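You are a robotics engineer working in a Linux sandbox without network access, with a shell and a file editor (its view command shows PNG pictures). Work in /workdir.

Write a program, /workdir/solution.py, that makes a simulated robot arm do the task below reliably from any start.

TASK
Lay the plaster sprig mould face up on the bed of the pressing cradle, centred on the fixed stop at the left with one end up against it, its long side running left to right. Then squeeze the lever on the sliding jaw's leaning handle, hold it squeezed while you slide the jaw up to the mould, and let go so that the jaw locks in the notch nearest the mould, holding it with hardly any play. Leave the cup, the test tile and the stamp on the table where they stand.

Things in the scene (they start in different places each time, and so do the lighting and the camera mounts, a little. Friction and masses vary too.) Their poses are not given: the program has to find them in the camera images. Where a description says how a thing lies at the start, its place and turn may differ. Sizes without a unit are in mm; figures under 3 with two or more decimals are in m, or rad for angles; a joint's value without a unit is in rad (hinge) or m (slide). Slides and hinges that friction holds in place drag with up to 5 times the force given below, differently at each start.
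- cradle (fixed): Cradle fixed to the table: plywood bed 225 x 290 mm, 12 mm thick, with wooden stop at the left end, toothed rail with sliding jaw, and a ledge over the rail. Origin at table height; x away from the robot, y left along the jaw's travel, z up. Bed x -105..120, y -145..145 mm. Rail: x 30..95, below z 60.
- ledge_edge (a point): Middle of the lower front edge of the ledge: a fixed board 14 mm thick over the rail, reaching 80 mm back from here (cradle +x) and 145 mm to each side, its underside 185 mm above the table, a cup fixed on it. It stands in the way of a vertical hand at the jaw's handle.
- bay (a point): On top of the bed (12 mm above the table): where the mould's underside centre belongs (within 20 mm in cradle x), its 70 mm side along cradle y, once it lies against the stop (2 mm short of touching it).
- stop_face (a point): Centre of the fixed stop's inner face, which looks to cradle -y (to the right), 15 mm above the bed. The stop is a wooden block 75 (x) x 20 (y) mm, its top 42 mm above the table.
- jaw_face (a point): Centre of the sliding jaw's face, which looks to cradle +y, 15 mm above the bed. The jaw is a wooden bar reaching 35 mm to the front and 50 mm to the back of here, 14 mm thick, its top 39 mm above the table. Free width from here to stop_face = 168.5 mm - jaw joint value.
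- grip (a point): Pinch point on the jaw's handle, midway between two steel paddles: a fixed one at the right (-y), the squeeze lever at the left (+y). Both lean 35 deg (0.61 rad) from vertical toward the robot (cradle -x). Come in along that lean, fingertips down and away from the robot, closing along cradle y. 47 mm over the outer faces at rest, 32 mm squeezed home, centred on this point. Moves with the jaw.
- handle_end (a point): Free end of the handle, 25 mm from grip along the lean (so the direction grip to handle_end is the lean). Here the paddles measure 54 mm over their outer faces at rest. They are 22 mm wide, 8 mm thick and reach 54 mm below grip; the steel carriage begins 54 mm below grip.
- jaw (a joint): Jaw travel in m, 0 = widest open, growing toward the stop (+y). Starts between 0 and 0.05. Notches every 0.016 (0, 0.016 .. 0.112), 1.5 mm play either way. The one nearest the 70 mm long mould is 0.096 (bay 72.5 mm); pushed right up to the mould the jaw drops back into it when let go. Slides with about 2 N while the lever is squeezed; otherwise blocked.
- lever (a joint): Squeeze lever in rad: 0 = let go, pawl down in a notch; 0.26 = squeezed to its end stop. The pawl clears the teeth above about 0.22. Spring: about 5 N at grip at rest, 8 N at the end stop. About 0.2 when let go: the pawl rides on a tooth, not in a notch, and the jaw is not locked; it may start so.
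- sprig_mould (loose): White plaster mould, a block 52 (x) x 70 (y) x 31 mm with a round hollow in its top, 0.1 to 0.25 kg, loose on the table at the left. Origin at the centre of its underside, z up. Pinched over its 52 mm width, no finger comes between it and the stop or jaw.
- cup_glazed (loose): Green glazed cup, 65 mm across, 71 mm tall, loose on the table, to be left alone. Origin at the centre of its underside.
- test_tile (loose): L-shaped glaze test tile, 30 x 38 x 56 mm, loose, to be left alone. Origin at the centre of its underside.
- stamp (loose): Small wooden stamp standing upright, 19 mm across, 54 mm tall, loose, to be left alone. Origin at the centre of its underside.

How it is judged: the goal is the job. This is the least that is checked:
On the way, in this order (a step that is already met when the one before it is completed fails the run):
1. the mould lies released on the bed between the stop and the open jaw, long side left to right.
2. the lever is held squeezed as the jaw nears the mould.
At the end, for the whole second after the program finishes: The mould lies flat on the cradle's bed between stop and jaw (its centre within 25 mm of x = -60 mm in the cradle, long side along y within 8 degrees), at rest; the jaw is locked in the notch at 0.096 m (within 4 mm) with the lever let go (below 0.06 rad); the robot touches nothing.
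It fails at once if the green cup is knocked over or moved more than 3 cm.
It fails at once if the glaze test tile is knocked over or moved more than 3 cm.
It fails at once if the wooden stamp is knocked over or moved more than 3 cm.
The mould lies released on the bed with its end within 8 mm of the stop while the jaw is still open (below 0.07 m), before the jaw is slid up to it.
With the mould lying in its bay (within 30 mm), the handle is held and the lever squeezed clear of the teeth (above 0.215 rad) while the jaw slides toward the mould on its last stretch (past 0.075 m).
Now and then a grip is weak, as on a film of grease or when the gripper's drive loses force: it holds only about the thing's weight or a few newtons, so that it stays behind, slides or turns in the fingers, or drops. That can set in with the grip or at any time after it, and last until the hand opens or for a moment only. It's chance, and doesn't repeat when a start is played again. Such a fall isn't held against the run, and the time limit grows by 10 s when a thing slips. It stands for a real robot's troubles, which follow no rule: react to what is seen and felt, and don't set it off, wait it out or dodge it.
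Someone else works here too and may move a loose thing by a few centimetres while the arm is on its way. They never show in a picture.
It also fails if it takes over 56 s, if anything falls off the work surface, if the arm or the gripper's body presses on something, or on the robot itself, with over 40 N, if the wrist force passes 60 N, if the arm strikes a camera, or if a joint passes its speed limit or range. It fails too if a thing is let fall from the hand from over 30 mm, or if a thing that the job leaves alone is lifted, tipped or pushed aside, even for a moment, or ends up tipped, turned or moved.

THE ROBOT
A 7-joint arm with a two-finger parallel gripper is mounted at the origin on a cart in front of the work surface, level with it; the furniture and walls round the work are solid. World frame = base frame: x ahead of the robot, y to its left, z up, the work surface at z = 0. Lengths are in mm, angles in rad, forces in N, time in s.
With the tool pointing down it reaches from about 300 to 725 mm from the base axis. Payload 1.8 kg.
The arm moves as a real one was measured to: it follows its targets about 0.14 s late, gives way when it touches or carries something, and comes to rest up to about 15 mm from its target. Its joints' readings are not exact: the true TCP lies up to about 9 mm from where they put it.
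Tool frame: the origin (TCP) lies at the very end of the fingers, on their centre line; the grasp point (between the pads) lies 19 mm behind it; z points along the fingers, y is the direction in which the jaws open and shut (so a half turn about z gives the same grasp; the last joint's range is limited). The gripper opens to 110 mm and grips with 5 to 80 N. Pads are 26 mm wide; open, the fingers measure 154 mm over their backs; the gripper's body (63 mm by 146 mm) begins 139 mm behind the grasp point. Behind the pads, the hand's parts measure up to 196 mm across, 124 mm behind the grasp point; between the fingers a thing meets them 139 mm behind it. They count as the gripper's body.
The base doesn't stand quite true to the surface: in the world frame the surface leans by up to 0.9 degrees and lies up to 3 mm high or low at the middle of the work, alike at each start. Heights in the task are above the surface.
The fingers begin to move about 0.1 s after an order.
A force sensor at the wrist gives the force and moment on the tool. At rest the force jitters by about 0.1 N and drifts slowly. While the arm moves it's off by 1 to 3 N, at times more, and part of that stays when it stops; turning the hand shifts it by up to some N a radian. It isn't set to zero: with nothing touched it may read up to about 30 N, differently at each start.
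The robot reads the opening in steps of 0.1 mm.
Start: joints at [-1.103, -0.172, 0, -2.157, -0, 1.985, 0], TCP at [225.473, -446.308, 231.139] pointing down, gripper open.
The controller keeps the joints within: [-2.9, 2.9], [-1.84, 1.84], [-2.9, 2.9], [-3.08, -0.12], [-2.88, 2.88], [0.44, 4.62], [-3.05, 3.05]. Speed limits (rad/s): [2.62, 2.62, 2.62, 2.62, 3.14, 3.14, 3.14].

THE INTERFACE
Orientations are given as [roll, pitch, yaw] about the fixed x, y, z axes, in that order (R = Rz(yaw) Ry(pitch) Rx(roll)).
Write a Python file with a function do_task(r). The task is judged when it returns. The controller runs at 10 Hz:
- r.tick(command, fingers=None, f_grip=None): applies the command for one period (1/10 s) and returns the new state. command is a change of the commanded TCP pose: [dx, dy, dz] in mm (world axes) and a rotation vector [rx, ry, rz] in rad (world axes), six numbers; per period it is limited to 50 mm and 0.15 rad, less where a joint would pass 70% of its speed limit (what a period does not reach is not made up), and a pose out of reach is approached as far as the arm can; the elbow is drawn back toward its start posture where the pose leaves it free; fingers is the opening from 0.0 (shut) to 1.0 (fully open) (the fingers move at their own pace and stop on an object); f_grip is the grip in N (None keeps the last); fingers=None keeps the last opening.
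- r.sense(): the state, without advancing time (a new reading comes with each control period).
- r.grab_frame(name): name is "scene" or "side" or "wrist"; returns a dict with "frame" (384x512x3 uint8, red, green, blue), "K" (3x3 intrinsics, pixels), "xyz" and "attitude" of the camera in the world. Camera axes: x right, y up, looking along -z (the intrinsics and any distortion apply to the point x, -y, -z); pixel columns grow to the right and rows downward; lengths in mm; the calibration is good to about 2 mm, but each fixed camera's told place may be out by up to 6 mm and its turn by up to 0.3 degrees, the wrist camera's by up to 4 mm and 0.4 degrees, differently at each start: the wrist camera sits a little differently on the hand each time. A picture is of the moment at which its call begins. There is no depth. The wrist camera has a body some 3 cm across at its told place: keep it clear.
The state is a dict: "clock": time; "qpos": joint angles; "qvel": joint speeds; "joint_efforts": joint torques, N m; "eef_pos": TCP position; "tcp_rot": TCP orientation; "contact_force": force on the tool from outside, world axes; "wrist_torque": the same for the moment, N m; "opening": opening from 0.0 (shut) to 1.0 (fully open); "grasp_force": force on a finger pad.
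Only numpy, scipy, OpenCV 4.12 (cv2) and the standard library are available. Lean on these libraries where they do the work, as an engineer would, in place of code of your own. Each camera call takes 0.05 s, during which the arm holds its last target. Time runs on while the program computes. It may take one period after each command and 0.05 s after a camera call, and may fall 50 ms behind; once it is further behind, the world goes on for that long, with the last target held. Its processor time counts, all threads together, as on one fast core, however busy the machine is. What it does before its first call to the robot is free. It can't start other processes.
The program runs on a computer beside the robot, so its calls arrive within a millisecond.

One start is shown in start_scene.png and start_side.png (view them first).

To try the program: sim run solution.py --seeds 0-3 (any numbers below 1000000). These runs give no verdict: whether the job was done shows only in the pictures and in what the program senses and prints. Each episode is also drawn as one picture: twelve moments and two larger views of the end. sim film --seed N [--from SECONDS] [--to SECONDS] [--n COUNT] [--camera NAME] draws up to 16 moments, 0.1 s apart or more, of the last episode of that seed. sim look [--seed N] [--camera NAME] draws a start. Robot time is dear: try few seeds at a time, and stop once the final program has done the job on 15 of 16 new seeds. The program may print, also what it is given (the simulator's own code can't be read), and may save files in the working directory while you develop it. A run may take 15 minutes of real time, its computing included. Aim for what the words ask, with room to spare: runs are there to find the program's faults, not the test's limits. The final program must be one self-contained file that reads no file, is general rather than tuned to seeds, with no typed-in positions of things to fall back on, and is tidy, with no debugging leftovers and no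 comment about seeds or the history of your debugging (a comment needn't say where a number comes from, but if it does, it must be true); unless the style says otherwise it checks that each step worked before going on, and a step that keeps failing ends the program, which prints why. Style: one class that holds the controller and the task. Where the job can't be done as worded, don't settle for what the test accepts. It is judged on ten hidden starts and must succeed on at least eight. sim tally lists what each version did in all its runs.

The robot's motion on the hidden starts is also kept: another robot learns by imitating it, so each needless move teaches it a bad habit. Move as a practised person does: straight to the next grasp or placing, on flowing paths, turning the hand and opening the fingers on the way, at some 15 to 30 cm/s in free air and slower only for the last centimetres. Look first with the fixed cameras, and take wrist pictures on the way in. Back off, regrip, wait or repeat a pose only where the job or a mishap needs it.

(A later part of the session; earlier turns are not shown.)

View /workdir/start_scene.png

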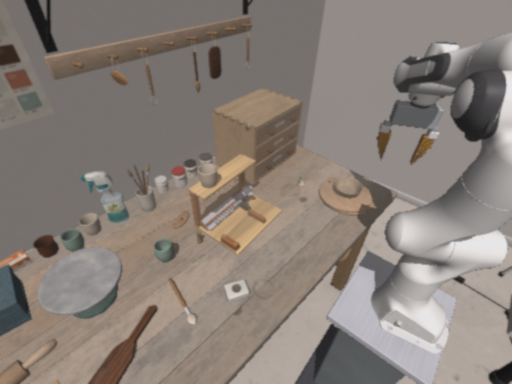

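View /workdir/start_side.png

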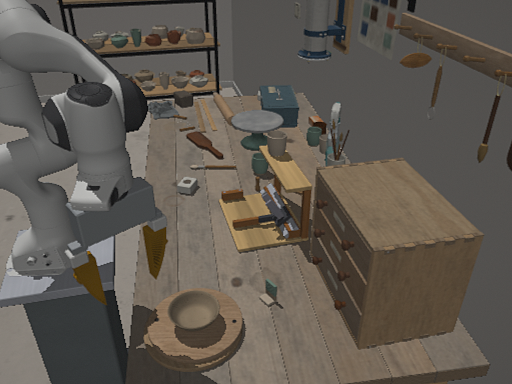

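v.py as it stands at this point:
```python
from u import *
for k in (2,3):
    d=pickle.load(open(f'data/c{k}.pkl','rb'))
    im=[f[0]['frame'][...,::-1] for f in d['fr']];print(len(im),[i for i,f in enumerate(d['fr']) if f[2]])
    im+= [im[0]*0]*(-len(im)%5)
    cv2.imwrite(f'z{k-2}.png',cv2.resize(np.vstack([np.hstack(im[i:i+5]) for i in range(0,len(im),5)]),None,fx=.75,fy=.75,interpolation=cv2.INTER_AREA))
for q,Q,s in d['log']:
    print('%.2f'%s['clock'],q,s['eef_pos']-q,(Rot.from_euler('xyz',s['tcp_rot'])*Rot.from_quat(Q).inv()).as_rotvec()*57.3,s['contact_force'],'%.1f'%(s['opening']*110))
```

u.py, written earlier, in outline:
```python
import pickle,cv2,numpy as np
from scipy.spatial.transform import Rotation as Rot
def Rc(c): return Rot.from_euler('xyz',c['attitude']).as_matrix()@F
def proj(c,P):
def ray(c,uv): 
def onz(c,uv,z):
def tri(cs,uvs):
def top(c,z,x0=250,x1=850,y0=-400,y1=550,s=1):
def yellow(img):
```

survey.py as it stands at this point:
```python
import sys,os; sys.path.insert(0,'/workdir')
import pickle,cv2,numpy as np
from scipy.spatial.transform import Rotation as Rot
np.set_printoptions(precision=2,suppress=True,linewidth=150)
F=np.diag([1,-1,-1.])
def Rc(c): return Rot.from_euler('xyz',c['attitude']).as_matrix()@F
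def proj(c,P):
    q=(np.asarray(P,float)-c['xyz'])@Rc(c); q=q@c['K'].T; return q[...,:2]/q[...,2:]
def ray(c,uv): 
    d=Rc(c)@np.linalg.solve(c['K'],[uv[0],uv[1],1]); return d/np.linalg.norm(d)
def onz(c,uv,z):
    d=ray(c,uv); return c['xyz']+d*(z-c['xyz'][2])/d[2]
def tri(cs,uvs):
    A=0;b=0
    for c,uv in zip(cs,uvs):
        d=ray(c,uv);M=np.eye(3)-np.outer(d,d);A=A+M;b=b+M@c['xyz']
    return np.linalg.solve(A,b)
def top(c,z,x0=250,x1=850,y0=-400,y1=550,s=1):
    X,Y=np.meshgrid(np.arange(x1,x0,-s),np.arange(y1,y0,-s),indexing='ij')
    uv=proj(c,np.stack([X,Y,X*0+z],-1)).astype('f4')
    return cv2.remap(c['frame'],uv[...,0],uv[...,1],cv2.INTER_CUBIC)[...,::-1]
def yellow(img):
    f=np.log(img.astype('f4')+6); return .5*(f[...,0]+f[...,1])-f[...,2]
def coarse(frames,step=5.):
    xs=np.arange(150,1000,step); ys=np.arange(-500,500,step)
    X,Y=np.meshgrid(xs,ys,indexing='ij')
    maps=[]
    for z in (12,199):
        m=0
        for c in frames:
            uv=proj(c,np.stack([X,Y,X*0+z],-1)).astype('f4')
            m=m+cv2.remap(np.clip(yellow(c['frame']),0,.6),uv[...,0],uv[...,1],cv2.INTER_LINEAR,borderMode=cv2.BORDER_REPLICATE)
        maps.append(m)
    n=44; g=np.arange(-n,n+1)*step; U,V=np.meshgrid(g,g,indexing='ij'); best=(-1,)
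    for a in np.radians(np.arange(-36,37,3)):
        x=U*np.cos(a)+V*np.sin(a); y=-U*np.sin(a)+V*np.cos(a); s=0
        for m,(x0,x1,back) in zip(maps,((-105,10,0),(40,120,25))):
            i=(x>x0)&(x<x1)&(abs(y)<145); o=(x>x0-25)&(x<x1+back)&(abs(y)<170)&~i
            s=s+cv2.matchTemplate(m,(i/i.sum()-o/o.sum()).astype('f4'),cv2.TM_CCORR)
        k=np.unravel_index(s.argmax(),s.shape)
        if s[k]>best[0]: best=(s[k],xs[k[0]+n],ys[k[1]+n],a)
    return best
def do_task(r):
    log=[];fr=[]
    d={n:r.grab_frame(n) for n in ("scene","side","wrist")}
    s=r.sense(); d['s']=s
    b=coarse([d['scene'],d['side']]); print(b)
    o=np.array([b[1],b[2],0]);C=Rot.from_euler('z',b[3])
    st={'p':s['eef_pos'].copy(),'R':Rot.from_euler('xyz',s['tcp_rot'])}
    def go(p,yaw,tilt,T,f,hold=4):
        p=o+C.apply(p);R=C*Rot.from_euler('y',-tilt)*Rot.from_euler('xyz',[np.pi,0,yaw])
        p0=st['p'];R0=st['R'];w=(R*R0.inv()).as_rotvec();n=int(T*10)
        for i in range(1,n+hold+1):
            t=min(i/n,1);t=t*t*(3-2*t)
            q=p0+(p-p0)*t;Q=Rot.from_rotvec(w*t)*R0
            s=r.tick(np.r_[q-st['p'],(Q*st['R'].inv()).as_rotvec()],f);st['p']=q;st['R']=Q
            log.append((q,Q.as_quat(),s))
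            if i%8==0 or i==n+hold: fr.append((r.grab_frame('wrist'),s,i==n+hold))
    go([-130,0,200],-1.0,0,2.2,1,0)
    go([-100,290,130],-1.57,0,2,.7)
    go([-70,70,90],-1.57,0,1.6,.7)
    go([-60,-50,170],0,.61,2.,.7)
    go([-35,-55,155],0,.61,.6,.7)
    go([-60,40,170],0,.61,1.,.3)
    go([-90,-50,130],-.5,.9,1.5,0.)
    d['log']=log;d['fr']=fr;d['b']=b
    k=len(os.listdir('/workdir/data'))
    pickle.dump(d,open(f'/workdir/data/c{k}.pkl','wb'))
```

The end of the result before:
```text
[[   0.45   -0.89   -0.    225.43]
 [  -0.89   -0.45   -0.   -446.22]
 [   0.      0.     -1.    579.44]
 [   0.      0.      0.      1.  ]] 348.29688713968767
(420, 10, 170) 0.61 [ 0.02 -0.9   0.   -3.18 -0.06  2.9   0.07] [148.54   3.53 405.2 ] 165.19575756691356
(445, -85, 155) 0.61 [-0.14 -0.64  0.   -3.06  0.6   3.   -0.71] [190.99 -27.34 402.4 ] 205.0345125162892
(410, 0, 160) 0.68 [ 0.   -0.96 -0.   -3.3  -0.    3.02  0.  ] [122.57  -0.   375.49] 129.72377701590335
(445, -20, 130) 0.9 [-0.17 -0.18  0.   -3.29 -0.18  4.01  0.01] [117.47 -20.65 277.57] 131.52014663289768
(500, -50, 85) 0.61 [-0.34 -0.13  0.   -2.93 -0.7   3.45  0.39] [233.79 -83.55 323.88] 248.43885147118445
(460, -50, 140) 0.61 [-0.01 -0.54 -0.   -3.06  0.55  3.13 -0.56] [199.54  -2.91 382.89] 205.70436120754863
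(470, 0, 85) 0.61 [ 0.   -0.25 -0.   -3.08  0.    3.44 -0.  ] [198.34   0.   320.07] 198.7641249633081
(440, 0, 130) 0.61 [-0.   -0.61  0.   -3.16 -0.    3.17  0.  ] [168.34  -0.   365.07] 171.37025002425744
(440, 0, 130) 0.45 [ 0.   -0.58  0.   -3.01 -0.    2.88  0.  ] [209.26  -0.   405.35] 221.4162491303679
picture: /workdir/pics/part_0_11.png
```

```bash
cd /workdir; python3 - <<'E'
s=open('survey.py').read()
a=s.index("    go([-60,-50,170]");b=s.index("    d['log']")
s=s[:a]+"""    go([-50,-50,150],0,.35,2.,.7)
    go([-10,-60,150],0,.5,.6,.7)
    go([-10,50,120],0,.5,1.,.3)
    go([-40,-130,130],-.3,.4,1.5,0.55)
"""+s[b:]
open('survey.py','w').write(s)
E
sim run survey.py --seeds 11; sim run survey.py --seeds 13;python3 v.py
```

```text
seed 11: ran (15.7 s)
  peaks (forces smoothed over 0.04 s; joint_speed as a share of its limit): {'wrist_N': 1.46, 'joint_speed': 0.39}
  printed:
    (np.float32(0.6005534), np.float64(480.0), np.float64(-35.0), np.float64(-0.10471975511965978))
seed 11 drawn, picture: /workdir/pics/film_5_11.png
1 run
seed 13: ran (15.7 s)
  peaks (forces smoothed over 0.04 s; joint_speed as a share of its limit): {'wrist_N': 1.71, 'joint_speed': 0.42}; upsets: ['sprig_mould was moved 32 mm at 3.1 s']
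  printed:
    (np.float32(0.5868932), np.float64(605.0), np.float64(45.0), np.float64(-0.05235987755982989))
seed 13 drawn, picture: /workdir/pics/film_6_13.png
1 run
19 [2, 5, 8, 11, 13, 15, 18]
19 [2, 5, 8, 11, 13, 15, 18]
0.25 [ 226.95 -443.26  231.09] [-1.47 -2.97  0.18] [ 0.    0.   -0.01] [-1.4  10.39  2.98] 110.0
0.35 [ 231.27 -434.65  230.55] [ -5.13 -10.9    0.37] [0.03 0.04 0.04] [-1.52  9.72  2.86] 110.0
0.45 [ 238.12 -420.99  229.69] [ -9.24 -21.22  -0.56] [0.19 0.19 0.34] [-1.39  9.57  3.23] 110.0
0.55 [ 247.22 -402.84  228.55] [-12.46 -31.09  -2.34] [0.46 0.48 0.51] [-0.98  9.53  1.76] 110.0
0.65 [ 258.29 -380.76  227.16] [-14.23 -38.81  -3.53] [0.69 0.79 0.6 ] [-1.68  9.37  2.65] 110.0
0.75 [ 271.05 -355.32  225.56] [-14.29 -43.85  -3.45] [0.87 0.92 0.66] [-0.26  8.48  1.99] 110.0
0.85 [ 285.21 -327.07  223.79] [-13.77 -46.92  -2.35] [0.96 0.94 0.72] [0.54 8.08 2.87] 110.0
0.95 [ 300.5  -296.57  221.88] [-13.41 -48.63  -0.9 ] [0.96 0.93 0.76] [-1.89  8.56  3.19] 110.0
1.10 [ 316.64 -264.39  219.85] [ -9.8  -38.91   0.21] [0.7  1.04 0.99] [-0.64  8.84  2.91] 110.0
1.20 [ 333.34 -231.09  217.76] [-14.7  -45.9    1.13] [0.7  0.96 0.84] [-1.77  9.3   3.13] 110.0
1.30 [ 350.32 -197.22  215.64] [-17.16 -49.49   1.32] [0.78 0.91 0.72] [-1.96 10.31  1.77] 110.0
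1.40 [ 367.3  -163.36  213.51] [-17.66 -49.19   1.24] [0.8  0.97 0.7 ] [-2.19 12.75  1.78] 110.0
1.50 [ 383.99 -130.05  211.42] [-17.41 -46.84   1.22] [0.65 1.03 0.74] [ 0.7  10.58  3.38] 110.0
1.60 [400.13 -97.87 209.4 ] [-17.22 -44.08   1.18] [0.4  1.01 0.78] [-0.09 11.98  2.6 ] 110.0
1.70 [415.42 -67.38 207.48] [-18.47 -41.71   0.93] [-0.01  0.83  0.77] [1.04 9.69 4.12] 110.0
1.80 [429.59 -39.13 205.71] [-21.52 -39.96   0.78] [-0.59  0.55  0.72] [-2.13 10.63  2.99] 110.0
1.95 [442.34 -13.68 204.11] [-21.87 -29.64   0.83] [-1.38  0.21  0.83] [-2.09  9.47  2.64] 110.0
2.05 [453.41   8.4  202.73] [-24.42 -33.11   1.87] [-1.49 -0.06  0.65] [-0.56  9.65  2.79] 110.0
2.15 [462.51  26.55 201.59] [-23.22 -31.05   2.4 ] [-1.21 -0.33  0.48] [-0.58  9.84  3.04] 110.0
2.25 [469.36  40.2  200.73] [-19.97 -23.61   2.11] [-0.62 -0.46  0.38] [0.49 9.09 2.95] 110.0
2.35 [473.68  48.81 200.19] [-16.07 -14.9    1.24] [-0.2  -0.42  0.41] [-1.1  11.37  1.86] 110.0
2.45 [475.18  51.8  200.  ] [-11.66  -6.13  -0.01] [ 0.04 -0.28  0.48] [-1.09 11.23  3.25] 110.0
2.60 [475.51  53.89 199.49] [-7.42 -0.19 -1.48] [ 0.29 -0.01  0.77] [-0.94 11.05  3.37] 110.0
2.70 [476.44  59.87 198.04] [-7.22 -5.   -0.75] [0.38 0.08 1.17] [-0.55 10.01  3.02] 86.5
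2.80 [477.92  69.3  195.75] [ -7.84 -11.9    0.84] [0.4  0.09 1.59] [-1.09 10.13  3.28] 78.2
2.90 [479.87  81.76 192.72] [ -8.74 -17.7    2.55] [0.37 0.04 2.03] [-2.14 10.11  3.55] 77.1
3.00 [482.23  96.81 189.06] [ -9.72 -21.7    4.03] [ 0.3  -0.03  2.46] [-2.53  9.96  3.56] 77.0
3.10 [484.93 114.02 184.88] [-10.74 -24.87   5.3 ] [ 0.26 -0.09  2.84] [-2.63 10.11  3.6 ] 77.0
3.20 [487.9  132.96 180.28] [-11.6  -27.81   6.3 ] [ 0.2  -0.13  3.16] [-0.46 10.01  4.12] 77.0
3.30 [491.07 153.19 175.36] [-12.25 -30.28   6.97] [ 0.12 -0.17  3.42] [-2.26  8.48  2.84] 77.0
3.45 [494.37 174.29 170.23] [-12.27 -24.97   5.38] [ 0.15 -0.08  3.23] [-0.92 10.88  2.96] 77.0
3.55 [497.75 195.82 165.  ] [-12.85 -31.13   6.62] [ 0.06 -0.09  3.61] [-0.9  10.52  3.14] 77.0
3.65 [501.12 217.35 159.77] [-12.89 -34.91   7.73] [-0.05 -0.16  3.74] [-0.54  9.64  2.26] 77.0
3.75 [504.43 238.45 154.64] [-13.   -35.55   8.3 ] [-0.11 -0.21  3.78] [-2.74 12.81  4.05] 77.0
3.85 [507.6  258.68 149.72] [-13.32 -34.07   8.3 ] [-0.11 -0.21  3.76] [-2.09 11.12  1.58] 77.0
3.95 [510.57 277.62 145.12] [-13.81 -31.2    7.85] [-0.05 -0.15  3.68] [-3.04 10.78  4.22] 77.0
4.05 [513.26 294.83 140.94] [-14.04 -27.86   7.15] [ 0.08 -0.06  3.51] [-1.72  9.58  2.3 ] 77.0
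4.15 [515.62 309.88 137.28] [-13.42 -24.39   6.16] [0.24 0.   3.24] [ 0.14 11.53  1.81] 77.0
4.30 [517.57 322.34 134.25] [-11.25 -14.99   2.73] [0.56 0.15 2.5 ] [-0.85 10.73  2.78] 77.0
4.40 [519.05 331.77 131.96] [ -9.83 -14.35   1.69] [0.7  0.17 2.27] [-0.97  9.95  2.97] 77.0
4.50 [519.99 337.75 130.51] [ -8.05 -11.2    0.57] [0.84 0.15 1.83] [-0.46 10.35  2.83] 77.0
4.60 [520.31 339.84 130.  ] [-6.48 -5.48 -0.98] [0.98 0.14 1.3 ] [-1.12 10.41  3.14] 77.0
4.70 [520.31 339.84 130.  ] [-5.09 -0.91 -2.51] [0.99 0.13 0.94] [-1.25 11.07  2.69] 77.0
4.80 [520.31 339.84 130.  ] [-3.74  0.03 -3.31] [0.85 0.06 0.83] [-1.3  10.97  2.87] 77.0
4.90 [520.31 339.84 130.  ] [-2.27 -1.06 -3.46] [ 0.65 -0.07  0.75] [-0.71 10.55  2.49] 77.0
5.00 [520.31 339.84 130.  ] [-0.86 -2.28 -3.59] [ 0.46 -0.2   0.66] [-1.26 10.72  3.05] 77.0
5.15 [520.52 337.35 129.55] [ 0.18 -1.01 -3.55] [ 0.21 -0.34  0.59] [-0.48 10.99  3.28] 77.0
5.25 [521.11 330.33 128.28] [ 0.45  4.3  -2.93] [ 0.03 -0.38  0.48] [-1.53 11.87  2.8 ] 77.0
5.35 [522.02 319.42 126.31] [ 1.8  11.16 -1.74] [-0.18 -0.43  0.11] [-1.32 10.73  3.58] 77.0
5.45 [523.2  305.26 123.75] [ 3.74 18.19 -0.73] [-0.31 -0.29 -0.23] [-2.09 13.02  3.45] 77.0
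5.55 [524.59 288.52 120.72] [ 5.2  23.63 -1.27] [-0.47  0.08 -0.33] [-1.1  11.29  3.62] 77.0
5.65 [526.15 269.83 117.34] [ 6.73 27.7  -2.5 ] [-0.59  0.3  -0.33] [-2.03 11.94  2.04] 77.0
5.75 [527.82 249.84 113.73] [ 7.64 30.45 -3.38] [-0.69  0.39 -0.3 ] [-0.33 10.55  0.71] 77.0
5.85 [529.54 229.2  110.  ] [ 7.95 31.61 -3.5 ] [-0.77  0.44 -0.28] [-0.25 12.8   3.44] 77.0
6.00 [531.26 208.57 106.27] [ 8.38 23.29 -3.93] [-0.88  0.47 -0.38] [-0.7  11.5   4.09] 77.0
6.10 [532.92 188.58 102.66] [ 7.61 26.48 -2.59] [-0.89  0.45 -0.35] [-0.09 11.28  3.41] 77.0
6.20 [534.48 169.89  99.28] [ 7.06 27.01 -2.1 ] [-0.9   0.45 -0.31] [-0.14 11.67  3.72] 77.0
6.30 [535.88 153.14  96.25] [ 6.86 24.4  -2.42] [-0.93  0.47 -0.31] [-0.94 11.32  3.03] 77.0
6.40 [537.06 138.99  93.69] [ 6.86 19.75 -3.22] [-0.96  0.51 -0.35] [ 0.64 10.55  4.21] 77.0
6.50 [537.97 128.08  91.72] [ 6.83 14.28 -4.22] [-0.98  0.55 -0.39] [-0.05 10.23  1.97] 77.0
6.60 [538.55 121.05  90.45] [ 6.75  8.58 -5.29] [-0.99  0.58 -0.42] [-0.61  9.98  2.45] 77.0
6.70 [538.76 118.57  90.  ] [ 6.7   2.66 -6.4 ] [-1.    0.6  -0.43] [-1.03  9.83  2.3 ] 77.0
6.85 [538.76 118.57  90.  ] [ 6.42 -1.67 -7.24] [-1.    0.61 -0.43] [-1.1  10.24  2.82] 77.0
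6.95 [538.76 118.57  90.  ] [ 6.24 -1.63 -7.1 ] [-0.98  0.59 -0.43] [-1.21 10.85  2.78] 77.0
7.05 [538.76 118.57  90.  ] [ 6.28 -1.54 -6.82] [-0.96  0.57 -0.43] [-0.88 10.45  3.04] 77.0
7.15 [538.76 118.57  90.  ] [ 6.33 -1.44 -6.63] [-0.94  0.56 -0.43] [-0.67 10.8   3.04] 77.0
7.30 [538.86 117.69  90.43] [ 6.25 -0.52 -7.  ] [-0.81  0.65 -0.97] [-0.83 10.89  3.07] 77.0
7.40 [539.14 115.18  91.68] [ 6.1   1.92 -8.1 ] [-0.46  0.9  -2.24] [-0.82 10.78  3.5 ] 77.0
7.50 [539.59 111.22  93.64] [ 6.03  5.35 -9.49] [ 0.09  1.21 -3.75] [-0.77 10.91  3.49] 77.0
7.60 [540.18 106.    96.24] [  5.97   9.39 -10.78] [ 0.81  1.56 -5.28] [-1.3  10.23  3.49] 77.0
7.70 [540.9   99.68  99.37] [  6.13  12.79 -11.78] [ 1.42  1.86 -6.63] [-0.27 10.92  2.28] 77.0
7.80 [541.72  92.46 102.96] [  6.61  14.73 -12.48] [ 1.73  2.04 -7.74] [-0.85 11.75  3.63] 77.0
7.90 [542.62  84.51 106.9 ] [  7.12  16.18 -12.95] [ 1.92  2.16 -8.63] [-0.33 11.17  2.71] 77.0
8.00 [543.58  76.02 111.12] [  7.55  17.51 -13.28] [ 2.06  2.25 -9.32] [-0.49 10.2   3.25] 77.0
8.15 [544.58  67.16 115.51] [  6.97  16.32 -11.99] [ 1.95  2.11 -8.52] [-0.71 11.15  3.37] 77.0
8.25 [545.61  58.13 120.  ] [  7.12  18.95 -12.8 ] [ 2.18  2.31 -9.58] [-1.66 11.13  2.3 ] 77.0
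8.35 [546.63  49.09 124.48] [  7.78  20.29 -13.46] [ 2.33  2.39 -9.98] [-2.13 11.9   2.18] 77.0
8.45 [547.63  40.24 128.88] [  8.3   19.99 -13.74] [  2.41   2.42 -10.03] [-0.48 11.55  3.1 ] 77.0
8.55 [548.59  31.74 133.09] [  8.48  18.7  -13.6 ] [ 2.43  2.4  -9.83] [-1.35 12.08  1.65] 77.0
8.65 [549.49  23.8  137.04] [  8.42  16.81 -13.08] [ 2.32  2.33 -9.39] [ 0.17 10.67  3.93] 77.0
8.75 [550.31  16.57 140.62] [  8.23  14.22 -12.32] [ 1.98  2.18 -8.69] [-2.03  9.37  3.71] 77.0
8.85 [551.03  10.26 143.76] [  7.92  11.1  -11.45] [ 1.45  1.98 -7.76] [-1.21 10.27  3.03] 77.0
9.00 [551.62   5.03 146.35] [ 6.73  4.77 -9.58] [ 0.54  1.57 -5.58] [-1.97 10.31  3.22] 77.0
9.10 [552.07   1.07 148.32] [ 6.25  4.31 -9.33] [ 0.34  1.52 -5.03] [-1.78  9.18  2.94] 77.0
9.20 [552.35  -1.44 149.56] [ 6.16  2.68 -8.74] [ 0.1   1.36 -3.89] [-1.38 10.2   2.19] 77.0
9.30 [552.45  -2.31 150.  ] [ 6.01 -0.04 -7.84] [-0.2   1.15 -2.43] [-1.44  9.67  2.4 ] 77.0
9.40 [552.45  -2.31 150.  ] [ 5.71 -1.82 -7.05] [-0.44  0.98 -1.29] [-1.6  10.1   2.76] 77.0
9.50 [552.45  -2.31 150.  ] [ 5.41 -1.76 -6.76] [-0.54  0.93 -0.82] [-0.97  9.75  2.63] 77.0
9.60 [552.45  -2.31 150.  ] [ 5.33 -1.65 -6.78] [-0.57  0.92 -0.64] [-0.85 10.29  3.04] 77.0
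9.70 [552.45  -2.31 150.  ] [ 5.29 -1.55 -6.85] [-0.56  0.92 -0.57] [-0.82 10.    2.88] 77.0
9.85 [555.37  -3.21 150.  ] [ 2.82 -0.28 -6.66] [-0.49  1.45 -0.5 ] [-1.1  10.31  2.97] 77.0
9.95 [562.67  -5.45 150.  ] [-1.79  2.37 -5.53] [-0.33  2.38 -0.45] [-1.33 10.18  3.08] 77.0
10.05 [572.16  -8.35 150.  ] [-5.75  5.1  -3.33] [-0.09  2.98 -0.41] [-1.74 10.77  2.77] 77.0
10.15 [581.65 -11.26 150.  ] [-8.37  6.59 -0.61] [ 0.18  3.05 -0.39] [-0.17 10.15  2.39] 77.0
10.25 [588.95 -13.5  150.  ] [-8.85  6.41  1.52] [ 0.39  2.58 -0.42] [-0.43 10.89  3.2 ] 77.0
10.35 [591.87 -14.39 150.  ] [-6.19  4.72  1.87] [ 0.47  1.63 -0.48] [-1.84  9.39  3.66] 77.0
10.45 [591.87 -14.39 150.  ] [-3.09  2.94  0.49] [ 0.46  0.87 -0.53] [-1.31  9.81  2.86] 77.0
10.55 [591.87 -14.39 150.  ] [-1.93  2.4  -0.97] [ 0.43  0.7  -0.54] [-1.52  9.97  3.16] 77.0
10.70 [591.87 -14.39 150.  ] [-1.55  2.88 -1.35] [ 0.39  0.65 -0.47] [-1.06 10.25  3.13] 77.0
10.80 [591.87 -14.39 150.  ] [-1.44  3.18 -1.25] [ 0.36  0.63 -0.44] [-1.23 10.23  2.5 ] 77.0
10.95 [592.03 -11.32 149.16] [-1.56  0.32 -0.34] [ 0.33  0.62 -0.41] [-1.15  9.99  2.97] 77.0
11.05 [592.47  -2.97 146.88] [-1.88 -6.25  2.01] [ 0.27  0.6  -0.21] [-1.69 10.13  2.64] 51.2
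11.15 [593.12   9.33 143.52] [ -2.18 -13.05   4.94] [0.16 0.56 0.21] [-0.6   9.08  2.42] 35.2
11.25 [593.9   24.27 139.44] [ -2.64 -18.09   7.16] [0.   0.51 0.41] [-0.26  9.2   3.8 ] 33.3
11.35 [594.75  40.53 135.  ] [ -3.72 -20.16   7.95] [-0.13  0.49  0.5 ] [-0.5   9.62  3.6 ] 33.0
11.45 [595.6   56.79 130.56] [ -5.78 -19.68   7.2 ] [-0.2   0.5   0.56] [ 0.04 10.63  3.37] 33.0
11.55 [596.39  71.73 126.48] [ -8.65 -17.57   5.36] [-0.23  0.57  0.62] [-1.28 10.13  3.03] 33.0
11.65 [597.03  84.03 123.12] [-10.77 -14.34   3.51] [-0.26  0.65  0.62] [-1.72  9.99  0.68] 33.0
11.80 [597.47  92.38 120.84] [-10.84  -5.57   0.83] [-0.13  0.66  0.63] [-1.59 11.13  2.56] 33.0
11.90 [597.63  95.45 120.  ] [-9.62 -2.74 -0.03] [-0.11  0.58  0.59] [-0.87 10.51  2.38] 33.0
12.00 [597.63  95.45 120.  ] [-8.3   0.15 -1.16] [-0.08  0.54  0.52] [-0.83 10.48  2.  ] 33.0
12.10 [597.63  95.45 120.  ] [-7.37  0.67 -1.75] [-0.06  0.55  0.48] [-0.97 10.17  2.53] 33.0
12.20 [597.63  95.45 120.  ] [-6.89  0.79 -1.79] [-0.05  0.54  0.47] [-1.03 10.05  2.78] 33.0
12.30 [597.63  95.45 120.  ] [-6.71  0.82 -1.64] [-0.05  0.52  0.47] [-1.33  9.91  2.96] 33.0
12.45 [597.13  93.18 120.13] [-6.13  2.94 -1.71] [-0.15  0.45  0.66] [-1.52 10.5   2.7 ] 33.0
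12.55 [595.72  86.8  120.49] [-4.45  7.68 -2.06] [-0.42  0.26  1.05] [-1.39 10.8   2.88] 53.8
12.65 [593.54  76.92 121.04] [-1.49 12.86 -2.56] [-0.69 -0.02  1.27] [-0.94 10.76  2.91] 59.7
12.75 [590.72  64.2  121.75] [ 2.69 18.01 -3.04] [-0.69 -0.24  1.24] [-1.73 12.18  2.14] 60.4
12.85 [587.42  49.26 122.59] [ 7.46 22.16 -3.87] [-0.7  -0.38  1.43] [-0.56 11.97  2.84] 60.5
12.95 [583.77  32.73 123.52] [11.58 24.66 -5.87] [-0.72 -0.43  1.64] [-0.95 12.13  3.69] 60.5
13.05 [579.91  15.26 124.5 ] [14.64 25.47 -8.19] [-0.78 -0.49  1.79] [-1.14  9.37  3.42] 60.5
13.15 [575.97  -2.53 125.5 ] [16.08 24.59 -9.8 ] [-0.92 -0.49  1.82] [-0.95  9.55  2.47] 60.5
13.30 [572.11 -20.01 126.48] [15.1  16.64 -9.36] [-1.03 -0.4   1.37] [-1.28 10.61  3.4 ] 60.5
13.40 [568.46 -36.53 127.41] [14.9  19.39 -9.08] [-1.15 -0.44  1.49] [-1.14  9.51  2.39] 60.5
13.50 [565.16 -51.47 128.25] [14.17 19.49 -8.67] [-1.16 -0.38  1.46] [-2.79 10.27  2.46] 60.5
13.60 [562.35 -64.2  128.96] [13.08 17.17 -8.18] [-1.11 -0.31  1.28] [-2.11  9.95  1.3 ] 60.5
13.70 [560.16 -74.07 129.51] [11.37 13.55 -7.96] [-1.01 -0.22  0.99] [-0.8  10.23  3.81] 60.5
13.80 [558.75 -80.46 129.87] [ 9.31  8.94 -7.9 ] [-0.87 -0.09  0.61] [-1.29  9.17  3.09] 60.5
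13.90 [558.25 -82.73 130.  ] [ 7.24  3.53 -7.81] [-0.69  0.06  0.14] [-0.93  9.69  3.16] 60.5
14.00 [558.25 -82.73 130.  ] [ 5.94 -0.19 -7.67] [-0.53  0.16 -0.22] [-1.08  9.81  3.13] 60.5
14.15 [558.25 -82.73 130.  ] [ 5.57 -0.75 -7.73] [-0.44  0.2  -0.35] [-1.1  10.3   2.53] 60.5
14.25 [558.25 -82.73 130.  ] [ 5.52 -0.73 -7.77] [-0.41  0.21 -0.39] [-0.94 10.27  2.63] 60.5
14.35 [558.25 -82.73 130.  ] [ 5.52 -0.57 -7.78] [-0.38  0.2  -0.41] [-1.02 10.21  2.6 ] 60.5
```

View /workdir/z0.png

View /workdir/z1.png

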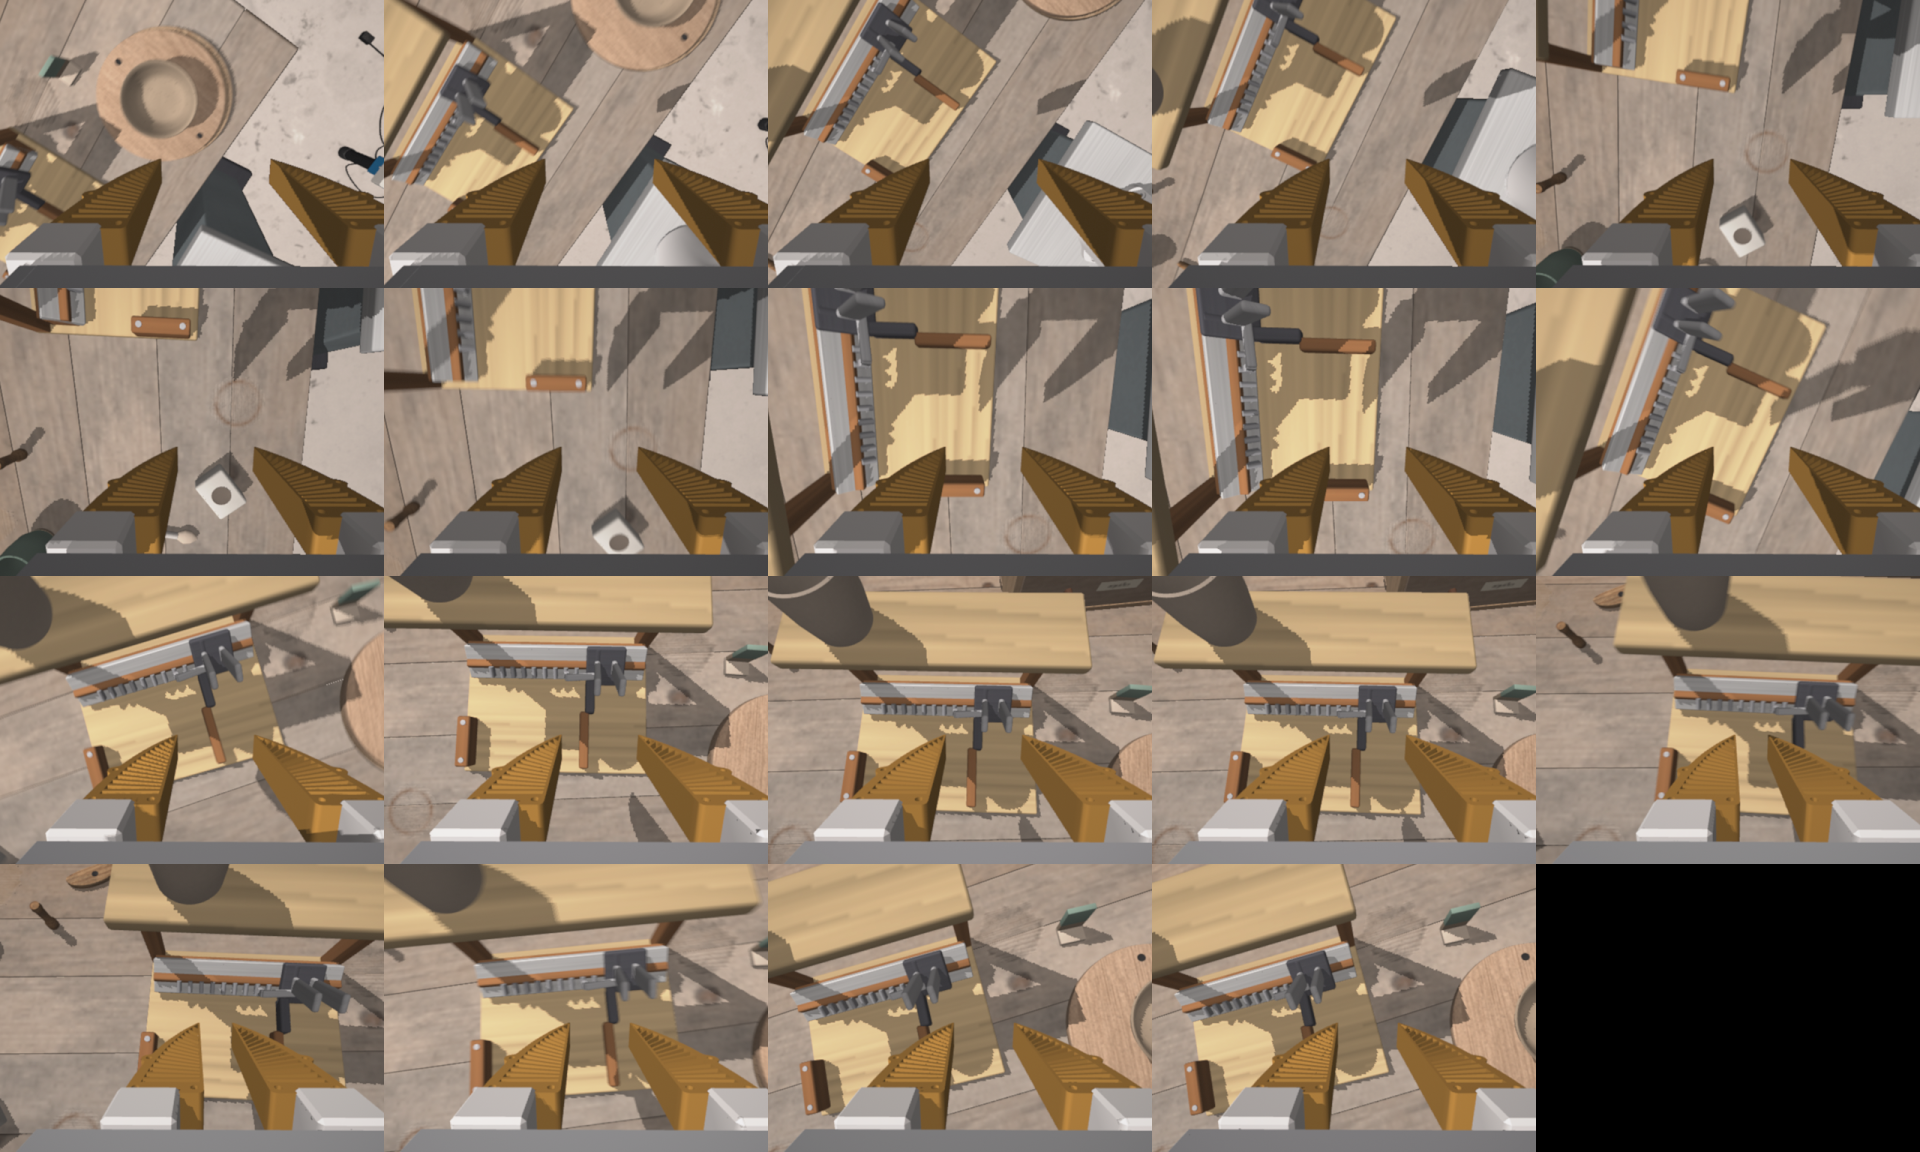

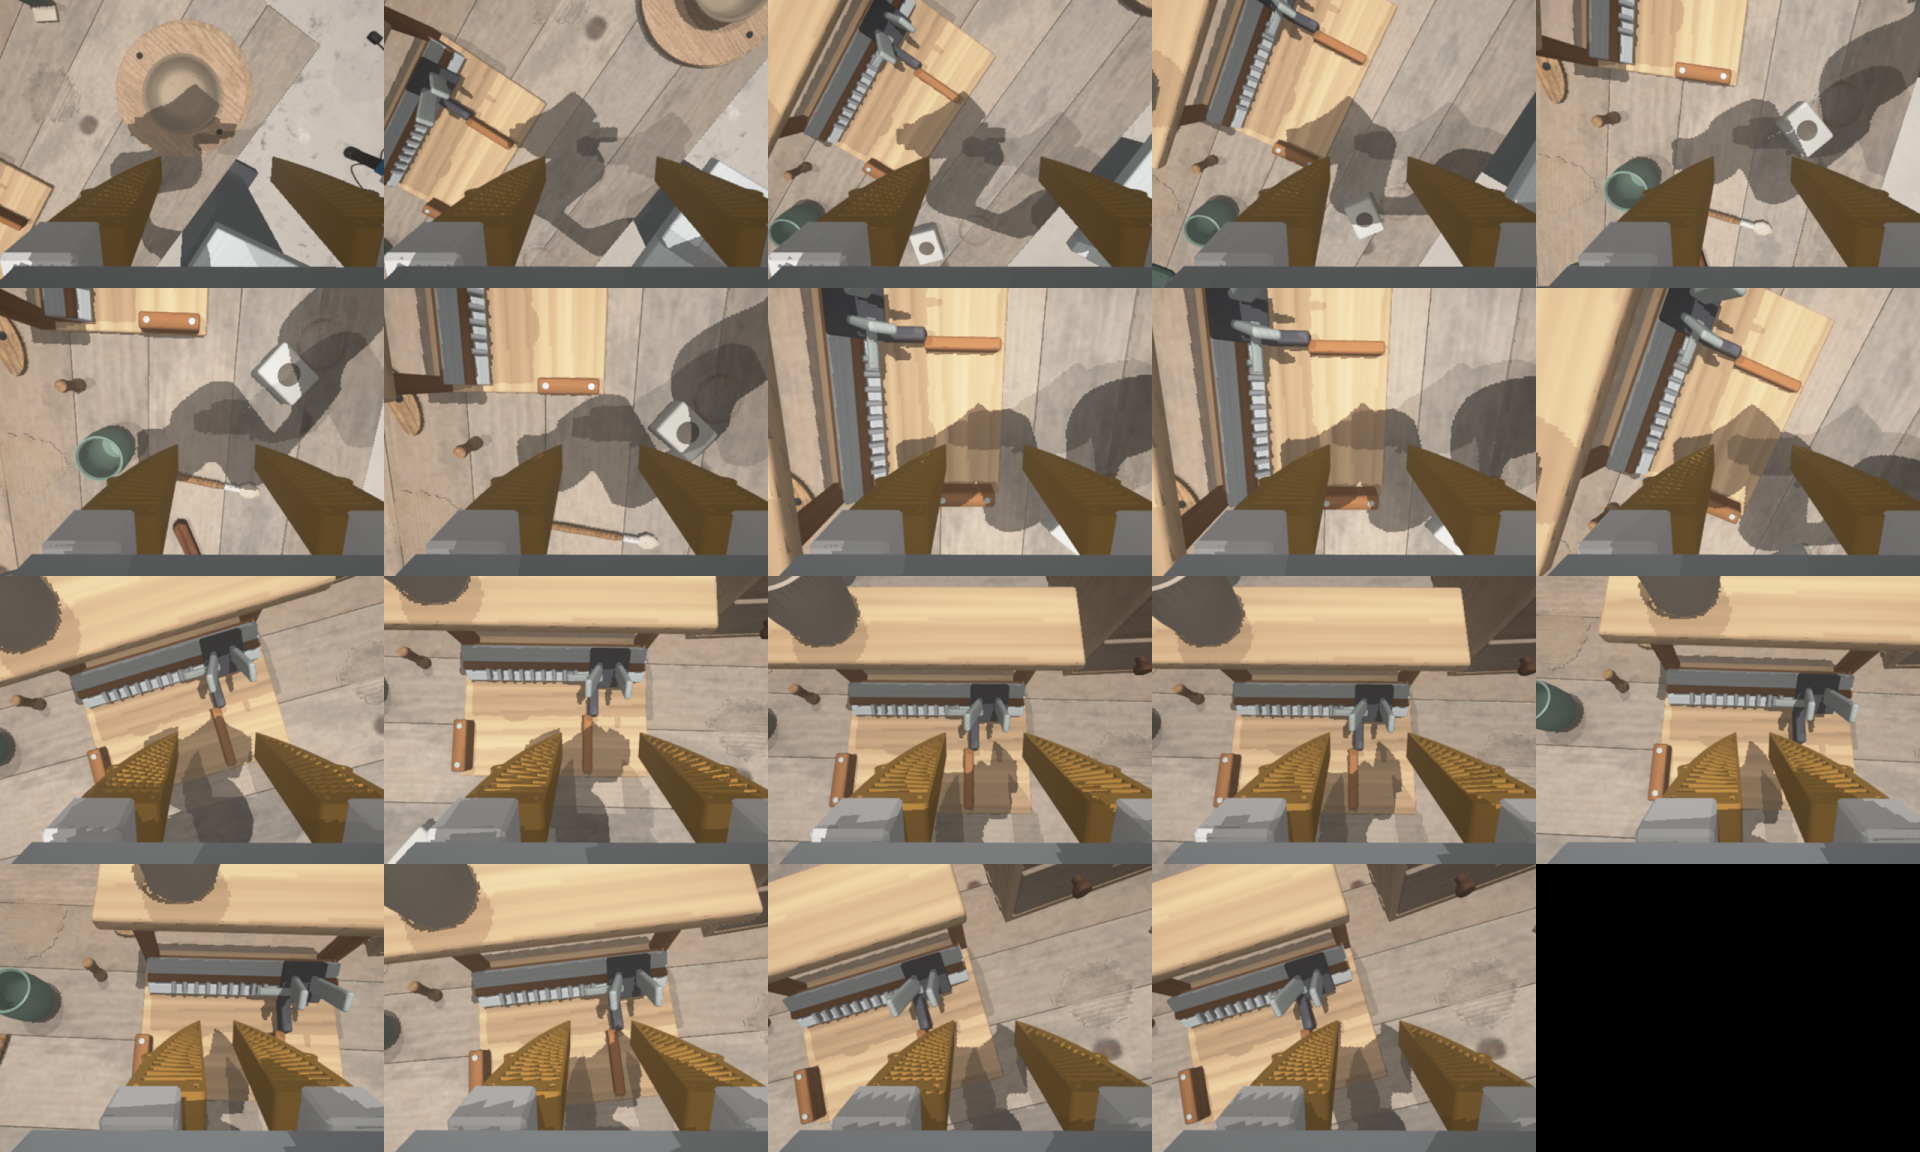

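```bash
cd /workdir; cat > v.py <<'E'
from u import *
rows=[]
for k,i in ((2,8),(3,8),(3,5),(3,11)):
    d=pickle.load(open(f'data/c{k}.pkl','rb'))
    f=d['fr'][i][0]['frame'];L=np.log(f.astype('f4')+4)
    g=lambda a,lo,hi:cv2.cvtColor(np.clip((a-lo)/(hi-lo)*255,0,255).astype('u1'),cv2.COLOR_GRAY2BGR)
    rows.append(np.hstack([f[...,::-1],g(L[...,0]-L[...,2],-.1,1),g(L[...,0]-L[...,1],-.1,.5)]))
cv2.imwrite('z0.png',np.vstack(rows))
d=pickle.load(open(f'data/c3.pkl','rb'))
ims=[]
for i,(u,v) in ((8,(40,0)),(11,(220,60)),(13,(220,110)),(15,(290,90)),(18,(100,110)),(9,(90,0))):
    ims.append(cv2.resize(d['fr'][i][0]['frame'][v:v+130,u:u+130,::-1],None,fx=5,fy=5,interpolation=cv2.INTER_CUBIC))
cv2.imwrite('z1.png',np.vstack([np.hstack(ims[:3]),np.hstack(ims[3:])]))
E
python3 v.py
```

View /workdir/z0.png

View /workdir/z1.png

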